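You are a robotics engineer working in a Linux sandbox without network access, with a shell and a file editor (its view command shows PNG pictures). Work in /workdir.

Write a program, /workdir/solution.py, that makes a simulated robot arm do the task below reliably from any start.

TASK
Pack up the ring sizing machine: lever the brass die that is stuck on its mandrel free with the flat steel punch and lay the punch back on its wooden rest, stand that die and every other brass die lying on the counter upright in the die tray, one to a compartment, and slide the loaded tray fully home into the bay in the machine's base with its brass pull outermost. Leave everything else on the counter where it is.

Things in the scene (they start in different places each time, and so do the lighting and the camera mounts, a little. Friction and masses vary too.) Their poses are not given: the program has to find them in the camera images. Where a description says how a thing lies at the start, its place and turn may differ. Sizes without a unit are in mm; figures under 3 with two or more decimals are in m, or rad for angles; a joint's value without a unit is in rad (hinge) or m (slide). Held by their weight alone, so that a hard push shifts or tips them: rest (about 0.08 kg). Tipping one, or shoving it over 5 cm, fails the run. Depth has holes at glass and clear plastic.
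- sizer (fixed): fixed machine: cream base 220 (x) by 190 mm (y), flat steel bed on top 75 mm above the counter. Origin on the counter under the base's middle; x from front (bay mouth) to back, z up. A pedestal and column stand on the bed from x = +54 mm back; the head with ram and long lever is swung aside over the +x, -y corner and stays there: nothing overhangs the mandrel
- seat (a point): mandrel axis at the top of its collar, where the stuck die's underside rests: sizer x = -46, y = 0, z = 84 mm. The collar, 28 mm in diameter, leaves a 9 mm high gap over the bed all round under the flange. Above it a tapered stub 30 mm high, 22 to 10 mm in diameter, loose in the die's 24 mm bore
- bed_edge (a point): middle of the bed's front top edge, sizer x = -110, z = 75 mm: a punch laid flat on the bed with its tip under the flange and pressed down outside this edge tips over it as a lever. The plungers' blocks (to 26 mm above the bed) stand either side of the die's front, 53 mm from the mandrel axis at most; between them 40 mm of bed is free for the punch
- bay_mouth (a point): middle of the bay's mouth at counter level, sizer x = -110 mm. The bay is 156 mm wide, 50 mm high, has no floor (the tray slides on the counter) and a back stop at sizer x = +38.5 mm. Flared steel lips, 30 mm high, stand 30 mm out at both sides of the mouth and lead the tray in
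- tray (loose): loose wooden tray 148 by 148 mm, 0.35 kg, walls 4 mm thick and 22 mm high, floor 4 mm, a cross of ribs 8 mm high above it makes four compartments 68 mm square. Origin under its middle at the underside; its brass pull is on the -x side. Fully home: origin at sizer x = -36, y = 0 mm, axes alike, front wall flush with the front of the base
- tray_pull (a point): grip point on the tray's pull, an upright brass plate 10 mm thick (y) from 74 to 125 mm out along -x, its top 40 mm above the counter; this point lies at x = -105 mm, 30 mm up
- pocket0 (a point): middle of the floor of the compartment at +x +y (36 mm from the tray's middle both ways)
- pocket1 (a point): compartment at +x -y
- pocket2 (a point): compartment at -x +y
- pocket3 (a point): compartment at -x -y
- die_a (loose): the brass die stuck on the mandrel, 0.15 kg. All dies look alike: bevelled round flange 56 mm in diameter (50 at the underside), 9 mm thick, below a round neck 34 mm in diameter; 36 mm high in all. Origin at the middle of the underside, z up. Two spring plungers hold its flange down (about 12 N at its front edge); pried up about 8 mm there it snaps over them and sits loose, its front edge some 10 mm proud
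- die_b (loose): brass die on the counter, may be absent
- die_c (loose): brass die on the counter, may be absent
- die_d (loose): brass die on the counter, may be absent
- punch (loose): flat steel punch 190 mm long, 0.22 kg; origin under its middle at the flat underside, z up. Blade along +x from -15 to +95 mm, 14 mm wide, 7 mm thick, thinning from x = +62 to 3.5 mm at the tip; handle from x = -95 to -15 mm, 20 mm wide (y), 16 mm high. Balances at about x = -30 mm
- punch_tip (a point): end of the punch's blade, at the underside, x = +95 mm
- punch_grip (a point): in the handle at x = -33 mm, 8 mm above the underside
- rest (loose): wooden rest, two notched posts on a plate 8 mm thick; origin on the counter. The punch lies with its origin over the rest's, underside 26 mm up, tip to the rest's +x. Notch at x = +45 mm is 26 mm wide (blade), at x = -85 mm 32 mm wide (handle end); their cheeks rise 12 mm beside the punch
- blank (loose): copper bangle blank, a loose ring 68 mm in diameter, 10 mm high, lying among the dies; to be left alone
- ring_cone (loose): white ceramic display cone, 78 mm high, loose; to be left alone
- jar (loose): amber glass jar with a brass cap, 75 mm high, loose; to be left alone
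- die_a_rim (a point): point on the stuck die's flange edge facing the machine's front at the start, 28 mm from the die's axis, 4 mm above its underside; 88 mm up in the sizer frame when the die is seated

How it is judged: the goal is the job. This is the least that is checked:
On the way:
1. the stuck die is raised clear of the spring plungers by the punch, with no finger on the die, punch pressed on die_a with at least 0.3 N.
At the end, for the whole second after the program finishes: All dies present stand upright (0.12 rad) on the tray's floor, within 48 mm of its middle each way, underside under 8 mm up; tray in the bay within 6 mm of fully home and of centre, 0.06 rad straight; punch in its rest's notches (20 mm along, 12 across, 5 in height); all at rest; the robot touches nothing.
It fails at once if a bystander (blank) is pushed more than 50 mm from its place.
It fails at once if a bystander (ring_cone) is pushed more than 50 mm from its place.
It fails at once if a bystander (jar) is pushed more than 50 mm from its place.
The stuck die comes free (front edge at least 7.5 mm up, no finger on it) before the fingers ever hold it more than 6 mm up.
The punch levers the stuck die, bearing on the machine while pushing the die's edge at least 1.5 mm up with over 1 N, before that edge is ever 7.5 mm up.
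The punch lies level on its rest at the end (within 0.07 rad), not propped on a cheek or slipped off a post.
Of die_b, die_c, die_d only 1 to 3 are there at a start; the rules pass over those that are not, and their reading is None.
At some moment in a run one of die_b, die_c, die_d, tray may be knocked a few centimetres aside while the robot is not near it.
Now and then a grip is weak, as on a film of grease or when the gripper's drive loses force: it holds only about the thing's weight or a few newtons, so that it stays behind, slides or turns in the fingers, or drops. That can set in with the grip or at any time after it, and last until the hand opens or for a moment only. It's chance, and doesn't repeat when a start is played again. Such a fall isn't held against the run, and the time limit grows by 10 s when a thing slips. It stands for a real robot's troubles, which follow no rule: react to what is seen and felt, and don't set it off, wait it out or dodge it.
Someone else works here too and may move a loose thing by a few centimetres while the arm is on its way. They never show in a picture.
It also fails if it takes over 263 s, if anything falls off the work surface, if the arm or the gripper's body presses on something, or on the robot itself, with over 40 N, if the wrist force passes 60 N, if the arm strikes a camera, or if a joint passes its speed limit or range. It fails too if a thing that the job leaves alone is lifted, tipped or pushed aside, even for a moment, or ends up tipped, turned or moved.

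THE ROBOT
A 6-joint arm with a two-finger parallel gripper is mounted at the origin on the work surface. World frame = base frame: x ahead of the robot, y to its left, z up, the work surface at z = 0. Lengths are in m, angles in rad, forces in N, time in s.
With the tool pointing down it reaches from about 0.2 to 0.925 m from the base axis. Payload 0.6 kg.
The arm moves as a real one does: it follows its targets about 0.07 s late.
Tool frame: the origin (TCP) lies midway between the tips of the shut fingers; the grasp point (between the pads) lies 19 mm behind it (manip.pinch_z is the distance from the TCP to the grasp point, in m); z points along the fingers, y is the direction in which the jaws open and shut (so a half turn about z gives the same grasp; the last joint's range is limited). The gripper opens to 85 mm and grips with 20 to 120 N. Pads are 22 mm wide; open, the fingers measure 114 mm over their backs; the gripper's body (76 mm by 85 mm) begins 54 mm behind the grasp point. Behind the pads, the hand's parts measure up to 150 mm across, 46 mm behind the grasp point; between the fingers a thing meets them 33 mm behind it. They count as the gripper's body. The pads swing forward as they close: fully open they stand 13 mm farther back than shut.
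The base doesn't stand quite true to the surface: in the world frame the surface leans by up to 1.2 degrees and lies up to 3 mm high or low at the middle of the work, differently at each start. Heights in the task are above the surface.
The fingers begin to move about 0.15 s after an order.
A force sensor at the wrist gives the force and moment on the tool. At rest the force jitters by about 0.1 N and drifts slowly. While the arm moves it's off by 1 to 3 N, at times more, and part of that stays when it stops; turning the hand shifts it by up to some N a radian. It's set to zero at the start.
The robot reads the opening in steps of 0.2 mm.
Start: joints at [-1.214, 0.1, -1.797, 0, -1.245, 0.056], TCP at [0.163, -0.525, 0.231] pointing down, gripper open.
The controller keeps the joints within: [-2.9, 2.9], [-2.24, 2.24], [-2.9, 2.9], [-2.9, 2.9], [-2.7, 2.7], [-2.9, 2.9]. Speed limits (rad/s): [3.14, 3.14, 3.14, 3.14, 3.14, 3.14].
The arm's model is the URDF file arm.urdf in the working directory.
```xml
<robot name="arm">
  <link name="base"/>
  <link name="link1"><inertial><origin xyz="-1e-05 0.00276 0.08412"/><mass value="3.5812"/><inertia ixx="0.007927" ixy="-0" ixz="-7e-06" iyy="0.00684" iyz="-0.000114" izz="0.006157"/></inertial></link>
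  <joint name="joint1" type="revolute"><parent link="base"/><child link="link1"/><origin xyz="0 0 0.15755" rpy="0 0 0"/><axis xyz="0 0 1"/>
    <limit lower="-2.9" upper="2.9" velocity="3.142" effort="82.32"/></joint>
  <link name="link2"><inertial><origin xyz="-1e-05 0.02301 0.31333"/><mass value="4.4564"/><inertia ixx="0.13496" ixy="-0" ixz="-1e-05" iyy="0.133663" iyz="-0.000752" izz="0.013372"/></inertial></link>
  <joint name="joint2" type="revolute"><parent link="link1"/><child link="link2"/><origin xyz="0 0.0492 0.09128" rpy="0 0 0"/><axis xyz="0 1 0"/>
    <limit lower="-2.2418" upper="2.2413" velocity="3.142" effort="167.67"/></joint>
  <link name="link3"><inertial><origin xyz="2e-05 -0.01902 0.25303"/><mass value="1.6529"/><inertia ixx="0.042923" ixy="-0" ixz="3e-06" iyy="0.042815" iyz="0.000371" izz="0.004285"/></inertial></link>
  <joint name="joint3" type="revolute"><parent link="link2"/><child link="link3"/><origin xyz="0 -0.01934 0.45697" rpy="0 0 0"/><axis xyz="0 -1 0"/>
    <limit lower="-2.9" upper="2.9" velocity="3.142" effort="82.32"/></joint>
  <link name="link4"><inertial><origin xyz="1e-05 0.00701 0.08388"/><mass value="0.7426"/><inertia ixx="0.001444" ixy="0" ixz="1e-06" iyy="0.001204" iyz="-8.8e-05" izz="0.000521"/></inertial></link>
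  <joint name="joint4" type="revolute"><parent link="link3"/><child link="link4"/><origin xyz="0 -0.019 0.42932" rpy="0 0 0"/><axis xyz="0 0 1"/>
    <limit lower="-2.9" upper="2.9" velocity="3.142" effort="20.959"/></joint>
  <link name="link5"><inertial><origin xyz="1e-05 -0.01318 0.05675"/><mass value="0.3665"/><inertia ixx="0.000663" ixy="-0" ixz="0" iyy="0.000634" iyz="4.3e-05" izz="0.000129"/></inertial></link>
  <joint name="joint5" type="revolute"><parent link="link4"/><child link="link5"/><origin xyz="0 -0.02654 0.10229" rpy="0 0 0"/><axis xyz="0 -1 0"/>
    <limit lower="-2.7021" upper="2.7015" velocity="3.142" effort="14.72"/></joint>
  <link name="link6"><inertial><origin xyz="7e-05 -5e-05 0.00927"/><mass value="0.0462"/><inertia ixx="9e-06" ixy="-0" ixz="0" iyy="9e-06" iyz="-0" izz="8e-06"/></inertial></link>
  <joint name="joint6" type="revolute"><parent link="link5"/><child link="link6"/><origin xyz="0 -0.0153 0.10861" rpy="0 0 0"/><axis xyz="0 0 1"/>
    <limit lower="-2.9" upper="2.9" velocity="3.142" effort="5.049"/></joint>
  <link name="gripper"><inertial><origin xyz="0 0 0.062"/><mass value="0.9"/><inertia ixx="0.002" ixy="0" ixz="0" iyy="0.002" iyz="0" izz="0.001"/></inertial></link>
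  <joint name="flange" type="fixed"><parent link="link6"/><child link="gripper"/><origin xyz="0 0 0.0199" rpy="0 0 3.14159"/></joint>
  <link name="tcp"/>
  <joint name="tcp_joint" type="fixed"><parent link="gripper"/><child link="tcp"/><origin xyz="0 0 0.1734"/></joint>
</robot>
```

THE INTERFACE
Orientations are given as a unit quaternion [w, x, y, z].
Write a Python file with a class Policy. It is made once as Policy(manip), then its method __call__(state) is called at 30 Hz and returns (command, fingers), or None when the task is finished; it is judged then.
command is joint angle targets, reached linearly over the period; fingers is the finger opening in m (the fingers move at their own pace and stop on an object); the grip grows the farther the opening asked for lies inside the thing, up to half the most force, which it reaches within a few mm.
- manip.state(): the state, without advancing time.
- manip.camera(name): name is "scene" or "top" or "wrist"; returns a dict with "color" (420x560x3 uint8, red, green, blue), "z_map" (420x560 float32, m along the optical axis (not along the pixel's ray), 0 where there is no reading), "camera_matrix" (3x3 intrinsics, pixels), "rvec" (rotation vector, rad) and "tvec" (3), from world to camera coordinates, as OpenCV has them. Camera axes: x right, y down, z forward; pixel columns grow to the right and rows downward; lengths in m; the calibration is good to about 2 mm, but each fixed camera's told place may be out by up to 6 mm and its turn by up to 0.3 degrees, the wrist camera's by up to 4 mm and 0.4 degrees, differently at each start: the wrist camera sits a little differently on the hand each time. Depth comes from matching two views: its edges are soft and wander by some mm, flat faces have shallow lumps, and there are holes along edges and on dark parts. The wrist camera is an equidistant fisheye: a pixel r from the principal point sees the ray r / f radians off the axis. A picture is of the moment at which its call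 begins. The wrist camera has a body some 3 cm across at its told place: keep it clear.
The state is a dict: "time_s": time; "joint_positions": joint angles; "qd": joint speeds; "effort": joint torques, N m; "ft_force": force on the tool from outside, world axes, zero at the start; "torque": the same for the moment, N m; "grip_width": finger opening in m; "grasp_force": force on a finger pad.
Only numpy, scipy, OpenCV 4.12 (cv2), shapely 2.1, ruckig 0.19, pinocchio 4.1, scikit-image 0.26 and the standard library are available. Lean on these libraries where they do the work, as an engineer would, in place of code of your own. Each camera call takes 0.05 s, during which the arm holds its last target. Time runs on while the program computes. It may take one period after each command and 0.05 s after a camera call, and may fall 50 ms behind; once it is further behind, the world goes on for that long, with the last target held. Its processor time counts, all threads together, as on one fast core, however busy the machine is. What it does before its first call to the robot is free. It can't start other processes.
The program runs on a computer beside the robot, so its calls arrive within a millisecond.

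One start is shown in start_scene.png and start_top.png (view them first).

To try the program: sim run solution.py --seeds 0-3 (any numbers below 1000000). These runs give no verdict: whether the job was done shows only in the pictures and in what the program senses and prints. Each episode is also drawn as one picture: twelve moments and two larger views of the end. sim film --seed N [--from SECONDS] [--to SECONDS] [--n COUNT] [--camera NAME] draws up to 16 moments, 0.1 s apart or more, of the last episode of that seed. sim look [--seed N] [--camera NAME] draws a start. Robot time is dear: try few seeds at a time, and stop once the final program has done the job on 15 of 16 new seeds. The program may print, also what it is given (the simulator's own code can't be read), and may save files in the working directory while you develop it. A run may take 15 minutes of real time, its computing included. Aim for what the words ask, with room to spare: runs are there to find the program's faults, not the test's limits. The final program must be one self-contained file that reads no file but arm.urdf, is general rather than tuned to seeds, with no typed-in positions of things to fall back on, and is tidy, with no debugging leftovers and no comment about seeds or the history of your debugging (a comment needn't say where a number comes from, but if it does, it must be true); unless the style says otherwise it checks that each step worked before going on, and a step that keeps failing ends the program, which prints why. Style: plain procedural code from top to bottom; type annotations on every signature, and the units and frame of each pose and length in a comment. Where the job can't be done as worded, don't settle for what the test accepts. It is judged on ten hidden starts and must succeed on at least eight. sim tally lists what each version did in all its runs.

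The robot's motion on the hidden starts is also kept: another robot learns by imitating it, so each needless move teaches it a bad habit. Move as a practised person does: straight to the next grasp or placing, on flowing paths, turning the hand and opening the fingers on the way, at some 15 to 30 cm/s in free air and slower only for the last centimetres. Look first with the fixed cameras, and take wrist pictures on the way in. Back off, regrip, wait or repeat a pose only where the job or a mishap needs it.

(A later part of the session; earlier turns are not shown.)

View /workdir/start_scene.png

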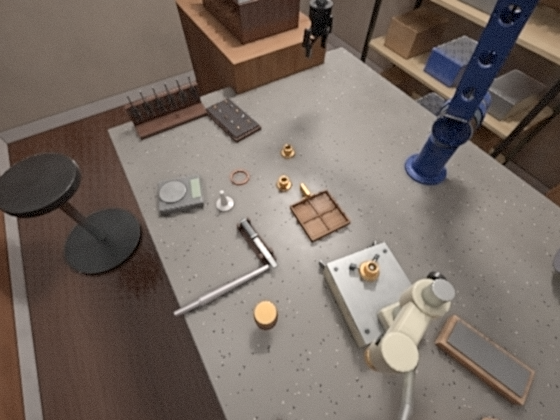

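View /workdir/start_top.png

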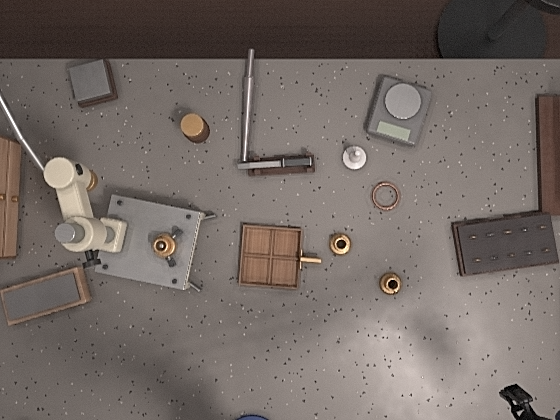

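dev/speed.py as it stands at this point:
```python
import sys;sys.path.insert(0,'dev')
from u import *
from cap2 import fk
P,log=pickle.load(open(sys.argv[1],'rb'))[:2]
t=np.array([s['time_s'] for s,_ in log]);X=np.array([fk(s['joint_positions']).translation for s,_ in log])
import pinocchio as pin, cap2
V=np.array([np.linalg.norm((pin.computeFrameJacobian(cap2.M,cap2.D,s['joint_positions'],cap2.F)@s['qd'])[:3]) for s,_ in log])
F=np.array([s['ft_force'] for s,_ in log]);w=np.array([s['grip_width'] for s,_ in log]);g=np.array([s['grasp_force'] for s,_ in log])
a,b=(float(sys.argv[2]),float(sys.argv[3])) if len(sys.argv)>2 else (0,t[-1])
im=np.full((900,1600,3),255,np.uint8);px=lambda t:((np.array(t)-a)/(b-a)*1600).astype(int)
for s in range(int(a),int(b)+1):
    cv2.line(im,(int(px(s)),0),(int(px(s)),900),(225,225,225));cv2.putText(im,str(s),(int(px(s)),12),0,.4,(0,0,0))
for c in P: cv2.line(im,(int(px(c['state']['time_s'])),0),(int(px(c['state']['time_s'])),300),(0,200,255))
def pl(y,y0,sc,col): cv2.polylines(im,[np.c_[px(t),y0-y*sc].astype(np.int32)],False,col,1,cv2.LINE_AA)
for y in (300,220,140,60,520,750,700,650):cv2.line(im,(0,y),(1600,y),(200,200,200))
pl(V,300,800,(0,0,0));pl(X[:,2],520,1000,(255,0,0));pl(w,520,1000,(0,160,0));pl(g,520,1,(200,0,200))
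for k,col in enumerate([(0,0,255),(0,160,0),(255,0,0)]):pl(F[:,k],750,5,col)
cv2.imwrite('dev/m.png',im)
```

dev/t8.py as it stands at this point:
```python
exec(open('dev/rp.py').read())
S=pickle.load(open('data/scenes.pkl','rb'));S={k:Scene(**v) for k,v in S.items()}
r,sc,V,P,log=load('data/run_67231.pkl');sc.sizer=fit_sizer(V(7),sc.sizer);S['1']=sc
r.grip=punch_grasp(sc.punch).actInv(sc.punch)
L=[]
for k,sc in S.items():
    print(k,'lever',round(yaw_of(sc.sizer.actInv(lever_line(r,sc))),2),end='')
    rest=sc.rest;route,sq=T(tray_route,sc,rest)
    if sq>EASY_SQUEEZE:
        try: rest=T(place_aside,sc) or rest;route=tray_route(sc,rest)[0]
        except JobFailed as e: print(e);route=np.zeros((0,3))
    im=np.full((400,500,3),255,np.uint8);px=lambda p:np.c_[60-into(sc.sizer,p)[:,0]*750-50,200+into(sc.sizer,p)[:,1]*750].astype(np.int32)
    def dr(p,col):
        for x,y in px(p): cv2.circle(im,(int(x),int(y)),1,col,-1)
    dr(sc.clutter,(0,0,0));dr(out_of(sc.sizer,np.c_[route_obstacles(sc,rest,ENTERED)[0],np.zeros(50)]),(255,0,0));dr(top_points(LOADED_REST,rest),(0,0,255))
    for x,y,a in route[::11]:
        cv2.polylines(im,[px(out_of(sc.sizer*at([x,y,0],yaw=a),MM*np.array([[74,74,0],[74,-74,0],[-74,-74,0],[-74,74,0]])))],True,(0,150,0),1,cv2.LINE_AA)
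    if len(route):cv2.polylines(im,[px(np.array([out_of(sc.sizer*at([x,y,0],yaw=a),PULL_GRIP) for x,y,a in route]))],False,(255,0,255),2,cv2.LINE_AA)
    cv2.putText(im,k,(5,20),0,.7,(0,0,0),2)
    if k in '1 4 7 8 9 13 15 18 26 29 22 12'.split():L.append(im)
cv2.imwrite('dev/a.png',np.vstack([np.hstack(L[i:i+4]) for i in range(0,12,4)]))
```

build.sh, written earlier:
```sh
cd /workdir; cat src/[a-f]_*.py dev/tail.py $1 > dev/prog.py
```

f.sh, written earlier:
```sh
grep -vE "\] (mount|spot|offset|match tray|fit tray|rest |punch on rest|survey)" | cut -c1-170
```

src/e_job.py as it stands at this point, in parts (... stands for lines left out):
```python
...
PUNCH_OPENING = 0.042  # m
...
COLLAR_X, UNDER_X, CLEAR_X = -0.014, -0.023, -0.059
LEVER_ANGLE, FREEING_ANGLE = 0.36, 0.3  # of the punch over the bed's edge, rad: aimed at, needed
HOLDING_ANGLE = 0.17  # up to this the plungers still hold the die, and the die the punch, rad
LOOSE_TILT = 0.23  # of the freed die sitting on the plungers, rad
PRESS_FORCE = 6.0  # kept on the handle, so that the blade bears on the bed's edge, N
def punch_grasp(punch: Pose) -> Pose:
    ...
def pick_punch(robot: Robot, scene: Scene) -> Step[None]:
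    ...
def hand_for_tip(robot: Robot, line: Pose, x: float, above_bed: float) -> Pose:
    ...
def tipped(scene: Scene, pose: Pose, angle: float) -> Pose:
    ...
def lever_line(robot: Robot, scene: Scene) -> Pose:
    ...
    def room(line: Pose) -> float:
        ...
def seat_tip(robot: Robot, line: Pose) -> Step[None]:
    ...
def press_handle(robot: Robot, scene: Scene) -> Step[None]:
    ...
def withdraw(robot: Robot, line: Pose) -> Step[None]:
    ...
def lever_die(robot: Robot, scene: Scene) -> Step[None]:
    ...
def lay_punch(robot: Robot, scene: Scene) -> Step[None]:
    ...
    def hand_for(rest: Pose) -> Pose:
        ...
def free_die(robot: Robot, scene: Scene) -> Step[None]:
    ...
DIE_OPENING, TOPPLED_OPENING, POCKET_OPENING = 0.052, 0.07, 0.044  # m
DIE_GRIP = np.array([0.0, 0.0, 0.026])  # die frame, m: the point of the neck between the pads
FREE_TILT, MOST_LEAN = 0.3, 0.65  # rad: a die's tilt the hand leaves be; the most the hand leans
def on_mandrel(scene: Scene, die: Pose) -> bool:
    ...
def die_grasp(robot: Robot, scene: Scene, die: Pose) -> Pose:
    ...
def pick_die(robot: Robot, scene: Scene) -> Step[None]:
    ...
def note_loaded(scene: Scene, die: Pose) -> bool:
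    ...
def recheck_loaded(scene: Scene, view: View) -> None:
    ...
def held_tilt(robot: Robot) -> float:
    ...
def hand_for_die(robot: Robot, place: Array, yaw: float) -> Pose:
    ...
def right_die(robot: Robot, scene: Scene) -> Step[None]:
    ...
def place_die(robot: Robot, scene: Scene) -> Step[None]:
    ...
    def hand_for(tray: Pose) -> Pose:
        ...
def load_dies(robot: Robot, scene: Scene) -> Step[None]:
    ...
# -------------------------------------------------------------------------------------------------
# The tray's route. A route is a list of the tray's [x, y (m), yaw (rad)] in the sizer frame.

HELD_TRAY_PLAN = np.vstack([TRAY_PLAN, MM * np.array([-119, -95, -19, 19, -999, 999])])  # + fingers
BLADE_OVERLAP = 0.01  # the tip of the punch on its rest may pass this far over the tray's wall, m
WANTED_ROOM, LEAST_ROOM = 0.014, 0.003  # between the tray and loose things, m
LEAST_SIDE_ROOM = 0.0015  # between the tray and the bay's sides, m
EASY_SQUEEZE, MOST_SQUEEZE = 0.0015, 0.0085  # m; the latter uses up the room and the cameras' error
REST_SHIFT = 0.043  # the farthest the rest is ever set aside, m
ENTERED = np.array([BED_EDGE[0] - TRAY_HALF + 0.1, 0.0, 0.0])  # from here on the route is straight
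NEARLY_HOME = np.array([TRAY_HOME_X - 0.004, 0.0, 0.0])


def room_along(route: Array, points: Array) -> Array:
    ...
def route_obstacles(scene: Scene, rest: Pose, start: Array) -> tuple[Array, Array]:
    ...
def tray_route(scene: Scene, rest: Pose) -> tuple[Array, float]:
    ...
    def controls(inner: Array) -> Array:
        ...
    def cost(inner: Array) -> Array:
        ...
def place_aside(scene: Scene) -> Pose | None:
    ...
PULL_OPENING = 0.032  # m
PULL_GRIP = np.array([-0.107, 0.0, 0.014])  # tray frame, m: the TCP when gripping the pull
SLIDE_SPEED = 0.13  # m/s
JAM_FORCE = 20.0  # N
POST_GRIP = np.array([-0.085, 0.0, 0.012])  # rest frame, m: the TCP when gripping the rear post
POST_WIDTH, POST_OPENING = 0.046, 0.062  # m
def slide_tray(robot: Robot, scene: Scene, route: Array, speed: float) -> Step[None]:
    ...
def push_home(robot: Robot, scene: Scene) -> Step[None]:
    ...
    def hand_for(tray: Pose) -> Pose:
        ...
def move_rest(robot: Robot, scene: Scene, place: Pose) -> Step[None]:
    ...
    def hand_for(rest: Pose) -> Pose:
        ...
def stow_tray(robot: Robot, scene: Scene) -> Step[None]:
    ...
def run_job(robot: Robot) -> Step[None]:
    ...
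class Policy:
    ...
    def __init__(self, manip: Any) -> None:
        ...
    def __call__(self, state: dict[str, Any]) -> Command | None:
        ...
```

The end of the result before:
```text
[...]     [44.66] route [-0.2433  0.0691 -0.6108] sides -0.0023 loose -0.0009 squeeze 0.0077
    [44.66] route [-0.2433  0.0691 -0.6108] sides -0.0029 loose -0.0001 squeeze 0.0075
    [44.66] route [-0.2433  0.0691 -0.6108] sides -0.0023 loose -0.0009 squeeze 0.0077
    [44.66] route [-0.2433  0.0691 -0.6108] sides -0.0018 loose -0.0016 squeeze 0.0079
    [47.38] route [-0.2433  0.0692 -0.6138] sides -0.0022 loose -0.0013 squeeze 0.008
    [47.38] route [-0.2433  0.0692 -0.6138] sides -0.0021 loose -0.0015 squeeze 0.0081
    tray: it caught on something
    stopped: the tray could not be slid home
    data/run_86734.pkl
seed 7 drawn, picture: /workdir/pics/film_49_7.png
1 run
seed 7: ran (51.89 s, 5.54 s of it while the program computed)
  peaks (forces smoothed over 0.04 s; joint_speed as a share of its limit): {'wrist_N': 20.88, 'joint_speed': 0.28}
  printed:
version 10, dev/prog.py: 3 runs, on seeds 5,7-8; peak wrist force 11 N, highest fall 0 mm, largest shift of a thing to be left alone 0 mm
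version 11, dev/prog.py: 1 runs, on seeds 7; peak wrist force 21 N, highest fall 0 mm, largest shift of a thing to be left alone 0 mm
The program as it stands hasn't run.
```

```bash
cd /workdir && grep -v "route" dev/last.txt | sed -n '/27.77/,$p' | sh dev/f.sh; grep route dev/last.txt | awk '{print $1,$3,$4,$5,$6}' | uniq; python dev/speed.py data/run_86734.pkl 28 40
```

View /workdir/pics/film_49_7.png

View /workdir/dev/m.png

```text
[28.02] [-0.364 0.1481 0.2248] sides
[30.72] [-0.3625 0.1484 0.2227] sides
[34.73] [-0.2402 0.0655 -0.5355] sides
[37.83] [-0.2401 0.0662 -0.5318] sides
[38.33] [-0.2405 0.0662 -0.5441] sides
[40.84] [-0.2404 0.0673 -0.5372] sides
[41.38] [-0.2409 0.0671 -0.5495] sides
[43.95] [-0.2405 0.0679 -0.5465] sides
[44.66] [-0.2433 0.0691 -0.6108] sides
[47.38] [-0.2433 0.0692 -0.6138] sides
```

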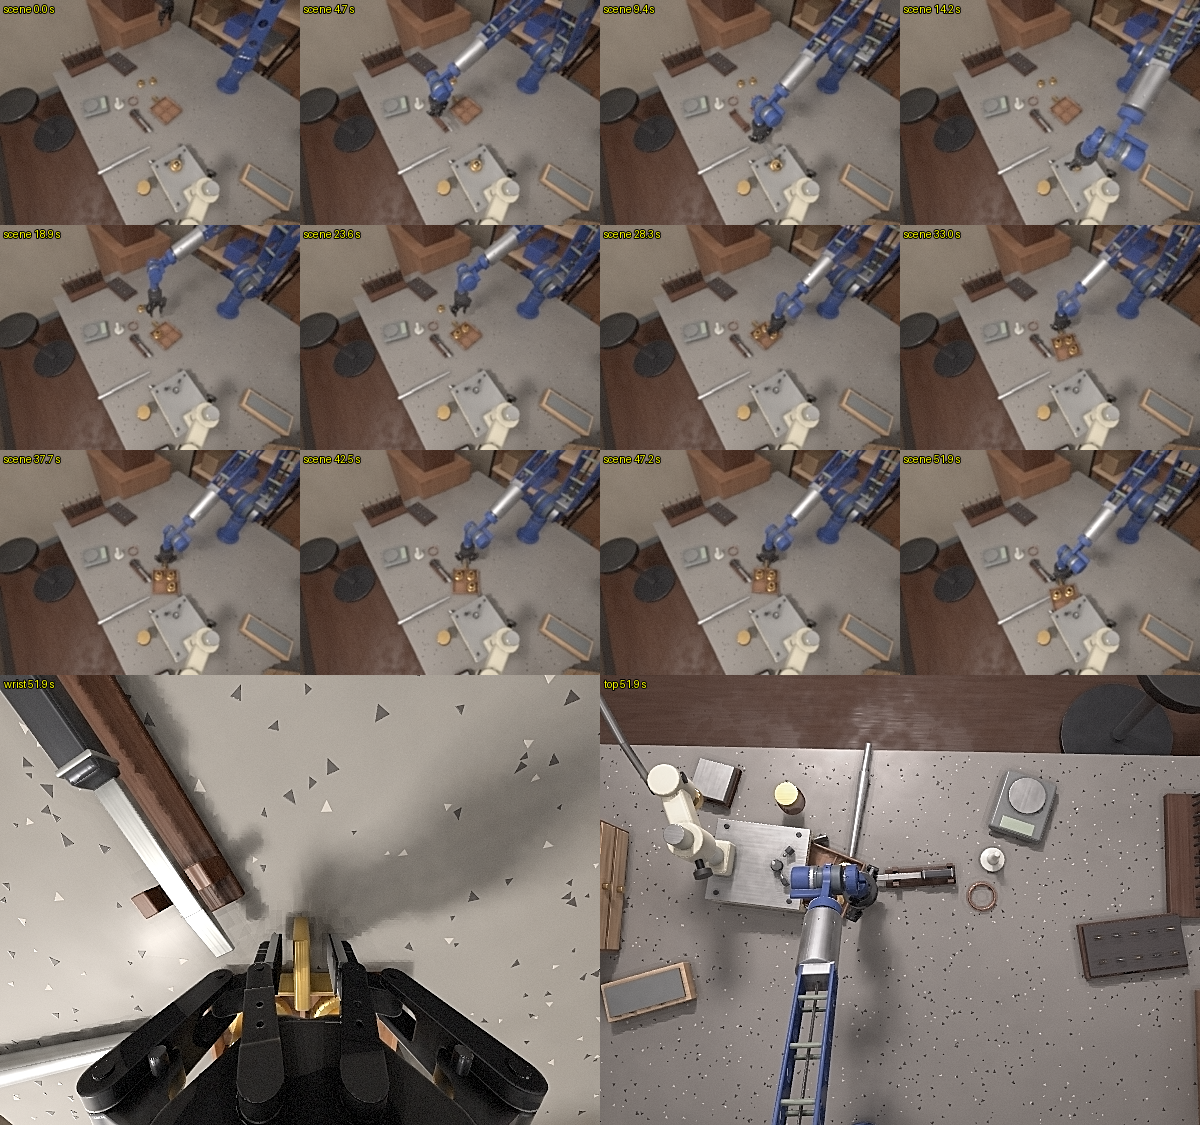

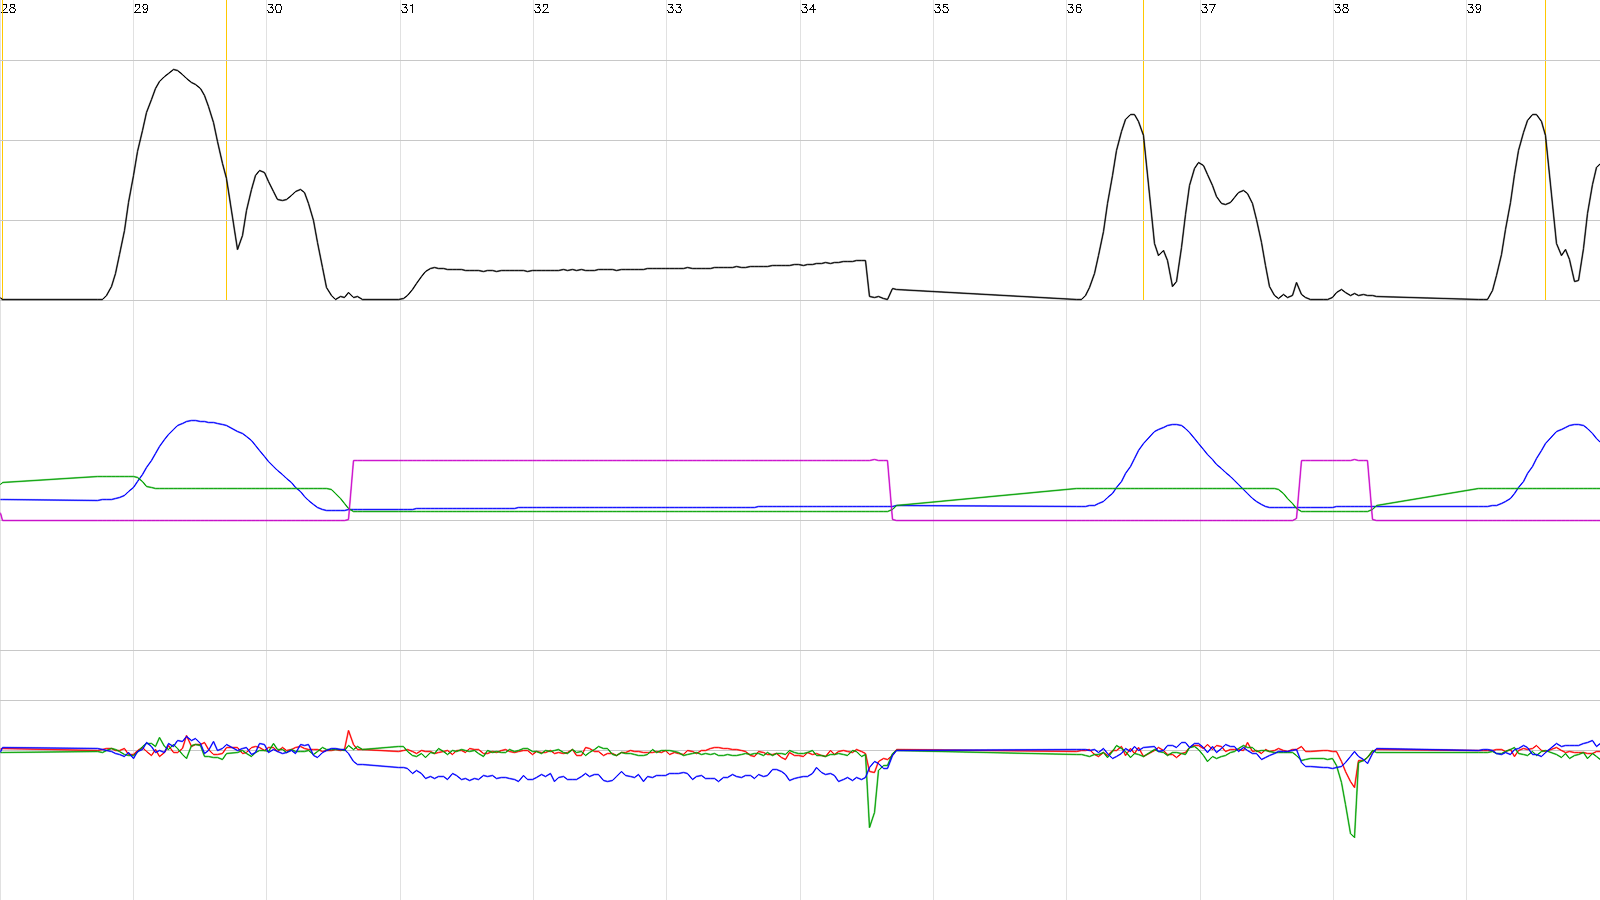

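```bash
cd /workdir && python - <<'E'
exec(open('dev/ed.py').read())
sub('e','0.0015, 0.0085','0.0015, 0.006')
E
python dev/t8.py | grep -v "^ " | cut -c1-150 | head -60
```

View /workdir/pics/look_40.png

View /workdir/dev/a.png

```text
4 lever 0.0     route [-0.251   0.1131  0.0945] sides 0.0013 loose 0.0024 squeeze 0.0008
tray_route 231ms
5 lever 0.0     route [-0.3615 -0.0402  0.2693] sides 0.0037 loose 0.0273 squeeze 0.0
tray_route 36ms
6 lever 0.0     route [-0.2796  0.0029  0.324 ] sides 0.0037 loose 0.0425 squeeze 0.0
tray_route 28ms
7 lever 0.0     route [-0.3661  0.1441  0.2193] sides -0.0017 loose -0.0012 squeeze 0.0074
tray_route 210ms
place_aside 1132ms
8 lever 0.0     route [-0.2928  0.0752 -0.2942] sides -0.0016 loose 0.0001 squeeze 0.006
tray_route 168ms
place_aside 322ms
9 lever -0.24     route [-0.4225  0.1207 -0.723 ] sides -0.0365 loose -0.0429 squeeze 0.0839
tray_route 190ms
the tray's way to the bay is blocked, and setting the punch's rest aside by up to 43 mm would not clear it
10 lever 0.0     route [-0.3462 -0.0177  0.3193] sides 0.0039 loose 1.0 squeeze 0.0
tray_route 25ms
11 lever 0.0     route [-0.4751 -0.0088 -0.0896] sides 0.0039 loose 0.0457 squeeze 0.0
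tray_route 26ms
12 lever 0.0     route [-0.4858  0.0835 -0.2243] sides 0.0034 loose 0.0272 squeeze 0.0
tray_route 49ms
13 lever 0.0     route [-0.2477 -0.0283  0.5934] sides 0.0039 loose 0.0375 squeeze 0.0
tray_route 30ms
14 lever 0.0     route [-0.4145  0.0568 -0.2194] sides 0.0037 loose 0.0328 squeeze 0.0
tray_route 32ms
15 lever 0.0     route [-0.2119 -0.002   0.394 ] sides 0.0038 loose 1.0 squeeze 0.0
tray_route 28ms
16 lever 0.0     route [-0.4057  0.006   0.1445] sides 0.0031 loose 0.0084 squeeze 0.0
tray_route 56ms
17 lever 0.0     route [-0.3066 -0.0209  0.2393] sides 0.0039 loose 0.0468 squeeze 0.0
tray_route 28ms
18 lever 0.0     route [-0.338   0.017   0.6634] sides 0.0034 loose 0.0455 squeeze 0.0
tray_route 32ms
19 lever 0.0     route [-0.3723  0.0252 -0.2143] sides 0.0039 loose 0.0359 squeeze 0.0
tray_route 40ms
20 lever 0.0     route [-0.2534 -0.0281  0.09  ] sides 0.0036 loose 0.0268 squeeze 0.0
tray_route 40ms
21 lever 0.0     route [-0.2568  0.0258  0.424 ] sides 0.0036 loose 0.0275 squeeze 0.0
tray_route 33ms
22 lever 0.0     route [-0.2785  0.0172  0.08  ] sides 0.0037 loose 1.0 squeeze 0.0
tray_route 26ms
23 lever 0.0     route [-0.3709 -0.0825  0.2045] sides 0.0034 loose 0.0362 squeeze 0.0
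tray_route 38ms
24 lever 0.0     route [-0.3824 -0.0255 -0.1294] sides 0.0037 loose 0.042 squeeze 0.0
tray_route 28ms
25 lever 0.0     route [-0.3384 -0.0868  0.4187] sides 0.0035 loose 1.0 squeeze 0.0
tray_route 33ms
26 lever 0.0     route [-0.264  -0.0947 -0.2642] sides 0.0034 loose 0.0292 squeeze 0.0
tray_route 43ms
27 lever 0.0     route [-0.3651 -0.0269  0.0198] sides 0.0037 loose 0.0594 squeeze 0.0
tray_route 29ms
28 lever 0.0     route [-0.2728 -0.0166  0.2594] sides 0.004 loose 0.0339 squeeze 0.0
tray_route 35ms
29 lever 0.0     route [-0.2785 -0.1312  0.0298] sides 0.0034 loose 0.0277 squeeze 0.0
tray_route 53ms
30 lever 0.0     route [-0.4182  0.0773  0.07  ] sides 0.0033 loose 0.0395 squeeze 0.0
tray_route 36ms
31 lever 0.0     route [-0.3303  0.0415 -0.0002] sides 0.0036 loose 0.0365 squeeze 0.0
tray_route 27ms
32 lever 0.0     route [-0.2887 -0.0113  0.1298] sides 0.004 loose 0.0359 squeeze 0.0
```

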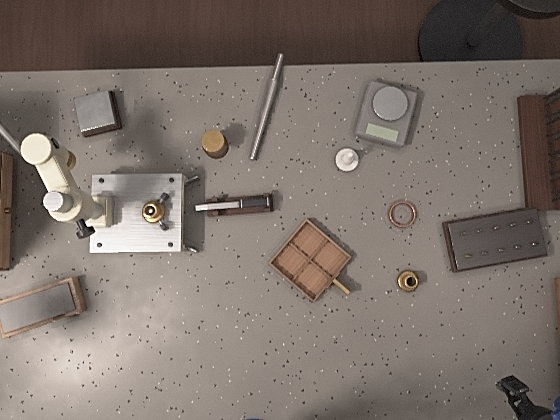

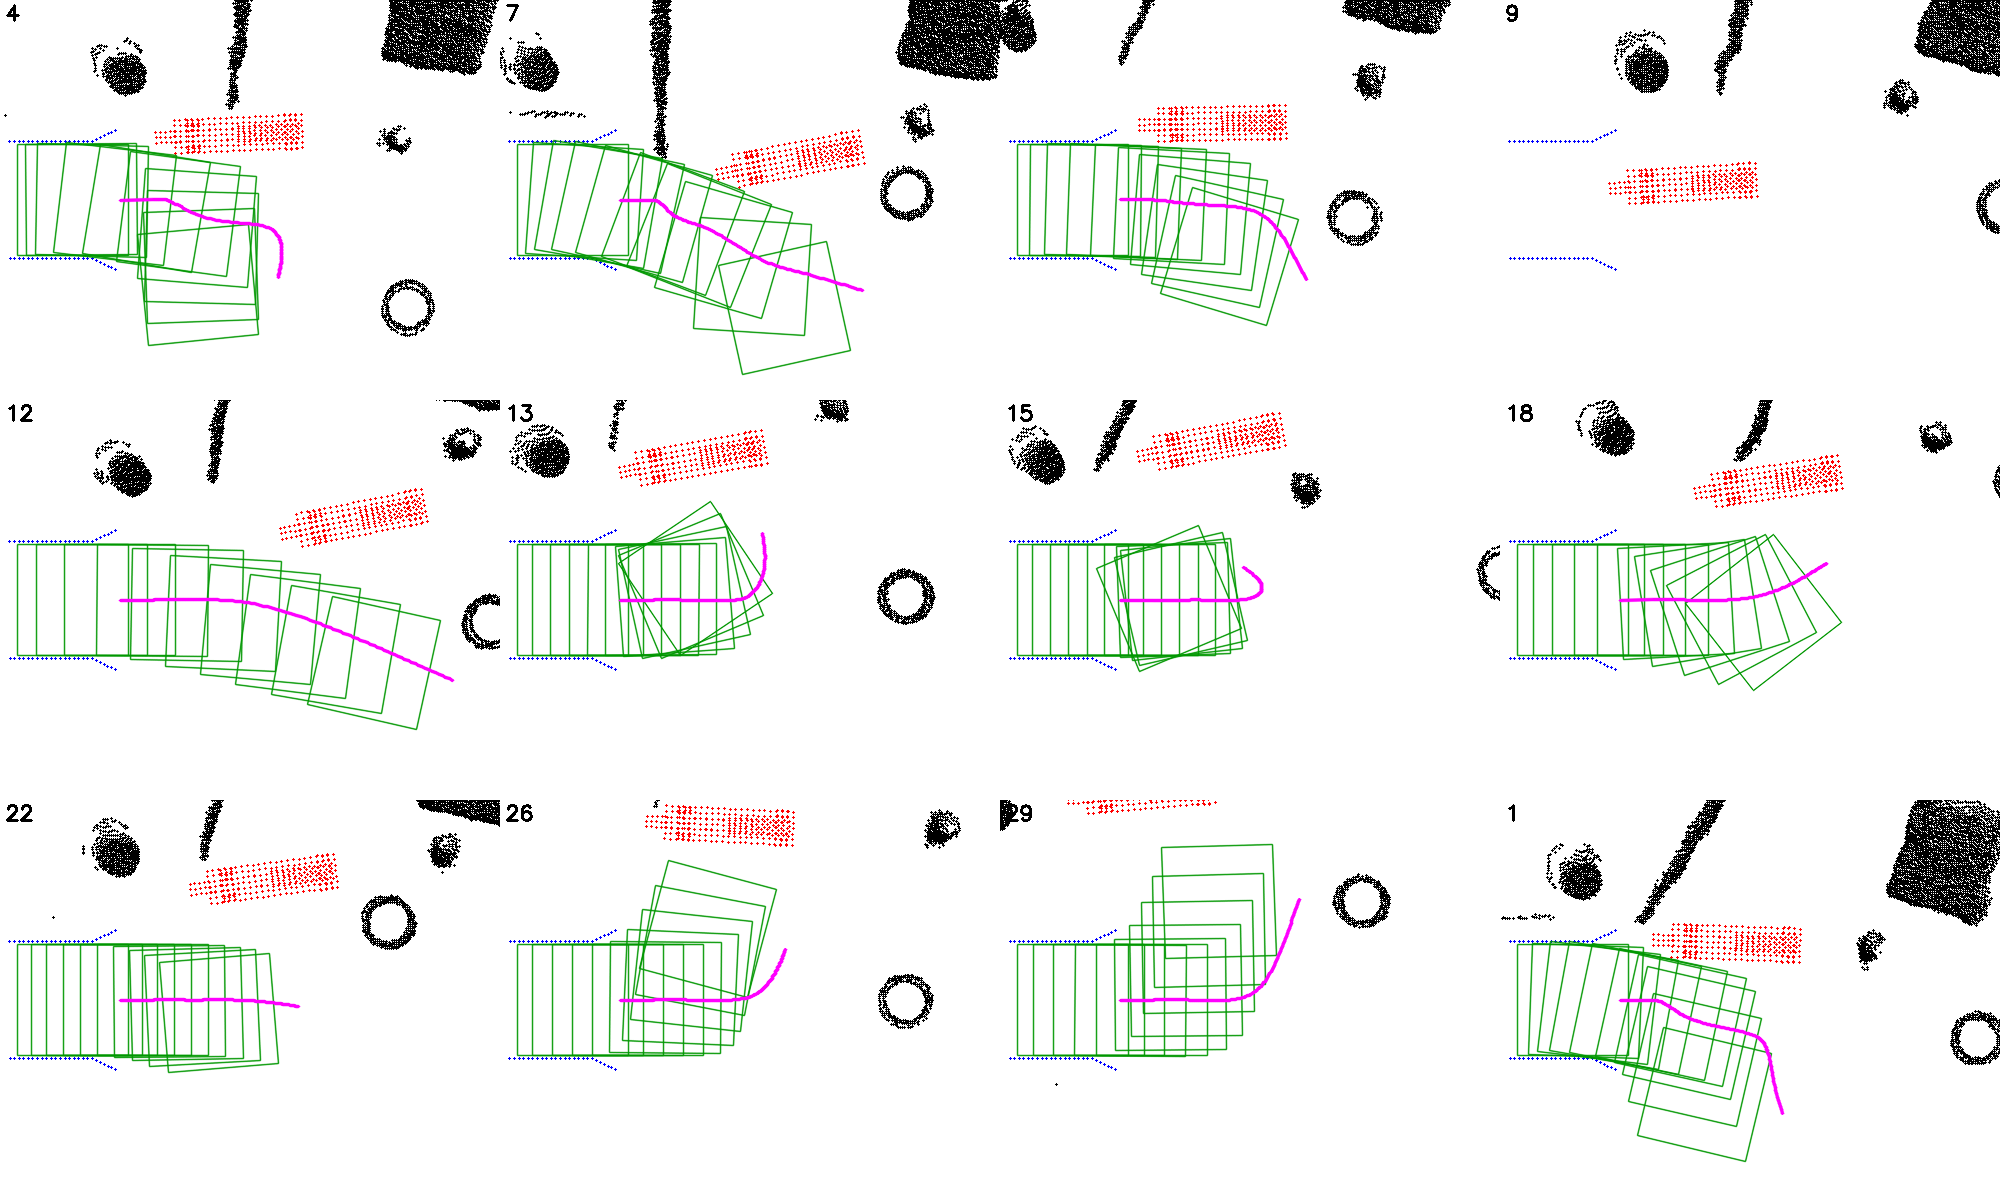

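```bash
cd /workdir && (cat dev/inj.py; echo "SALT=0;PLAN=dict(punch={1:(0.3,1.2)},die={1:(0.5,1.5),3:(0.5,1.5)},tray={1:(0.5,1.5)})") > dev/i1.py; sh dev/build.sh dev/i1.py; sim run dev/prog.py --seeds 10-11 | tee dev/last.txt | sh dev/f.sh
```

```text
seed 10: ran (12.42 s, 0.3 s of it while the program computed)
  peaks (forces smoothed over 0.04 s; joint_speed as a share of its limit): {'wrist_N': 3.28, 'joint_speed': 0.42}
  printed:
    [4.92] INJECT drop at [0.6426 0.0195 0.0859]
    [5.53] punch in hand 0.0 0 [  -4.7   26.5 -840. ]
    punch: the punch is not to be seen between the fingers
    punch: it slipped out of the fingers
    [5.61] stray punch 1232 1059 [591.15 129.54   8.24  -0.07  -0.03   4.93] 0.1606
    [8.49] stray punch 554 473 [595.33 103.44   5.15  -0.34  -0.08   1.87] 0.181
    [11.07] stray punch 1454 1185 [594.28 105.86   5.43   0.12  -0.08   5.01] 0.193
    stopped: the punch cannot be made out from close by
    data/run_111501.pkl
seed 11: ran (15.28 s, 0.82 s of it while the program computed)
  peaks (forces smoothed over 0.04 s; joint_speed as a share of its limit): {'wrist_N': 3.32, 'joint_speed': 0.4}
  printed:
    [5.18] INJECT drop at [ 0.6583 -0.0405  0.0861]
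    punch: it slipped out of the fingers
    [6.15] stray punch 1237 1114 [644.57  65.03   6.06   0.17  -0.06   1.49] 0.1704
    [6.94] stray punch 1059 942 [644.71  67.29   5.88   0.4   -0.04   1.48] 0.1926
    punch: the fingers closed to 14 mm, not 20 mm
    [8.72] stray punch 1168 1046 [649.42  66.15  10.66   0.02  -0.05   4.58] 0.1932
    [11.32] stray punch 796 655 [643.21  66.     7.05   0.15  -0.06   1.56] 0.1912
    [13.87] stray punch 973 847 [649.15  67.46  10.1   -0.11  -0.06   4.59] 0.188
    stopped: the punch cannot be made out from close by
    data/run_67988.pkl
seed 10 drawn, picture: /workdir/pics/film_51_10.png
seed 11 drawn, picture: /workdir/pics/film_51_11.png
2 run
```

```bash
cd /workdir && cat dev/pics.py; python dev/pics.py data/run_111501.pkl 3 4 5 6; cp dev/a.png dev/b.png; python dev/pics.py data/run_67988.pkl 3 4 5 6
```

View /workdir/dev/b.png

View /workdir/dev/a.png

```text
import sys;sys.path.insert(0,'dev')
from u import *
P=pickle.load(open(sys.argv[1],'rb'))[0]
idx=[int(a) for a in sys.argv[2:]] or range(2,len(P))
L=[]
for i in idx:
    im=P[i]['color'][...,::-1].copy();cv2.putText(im,f"{i} t={P[i]['state']['time_s']:.2f}",(5,20),0,.6,(0,0,255),2);L.append(im)
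n=3 if len(L)<=9 else 4 if len(L)<=16 else 5
while len(L)%n:L.append(L[0]*0)
im=np.vstack([np.hstack(L[i:i+n]) for i in range(0,len(L),n)])
cv2.imwrite('dev/a.png',cv2.resize(im,None,fx=3/n,fy=3/n,interpolation=cv2.INTER_AREA))
```

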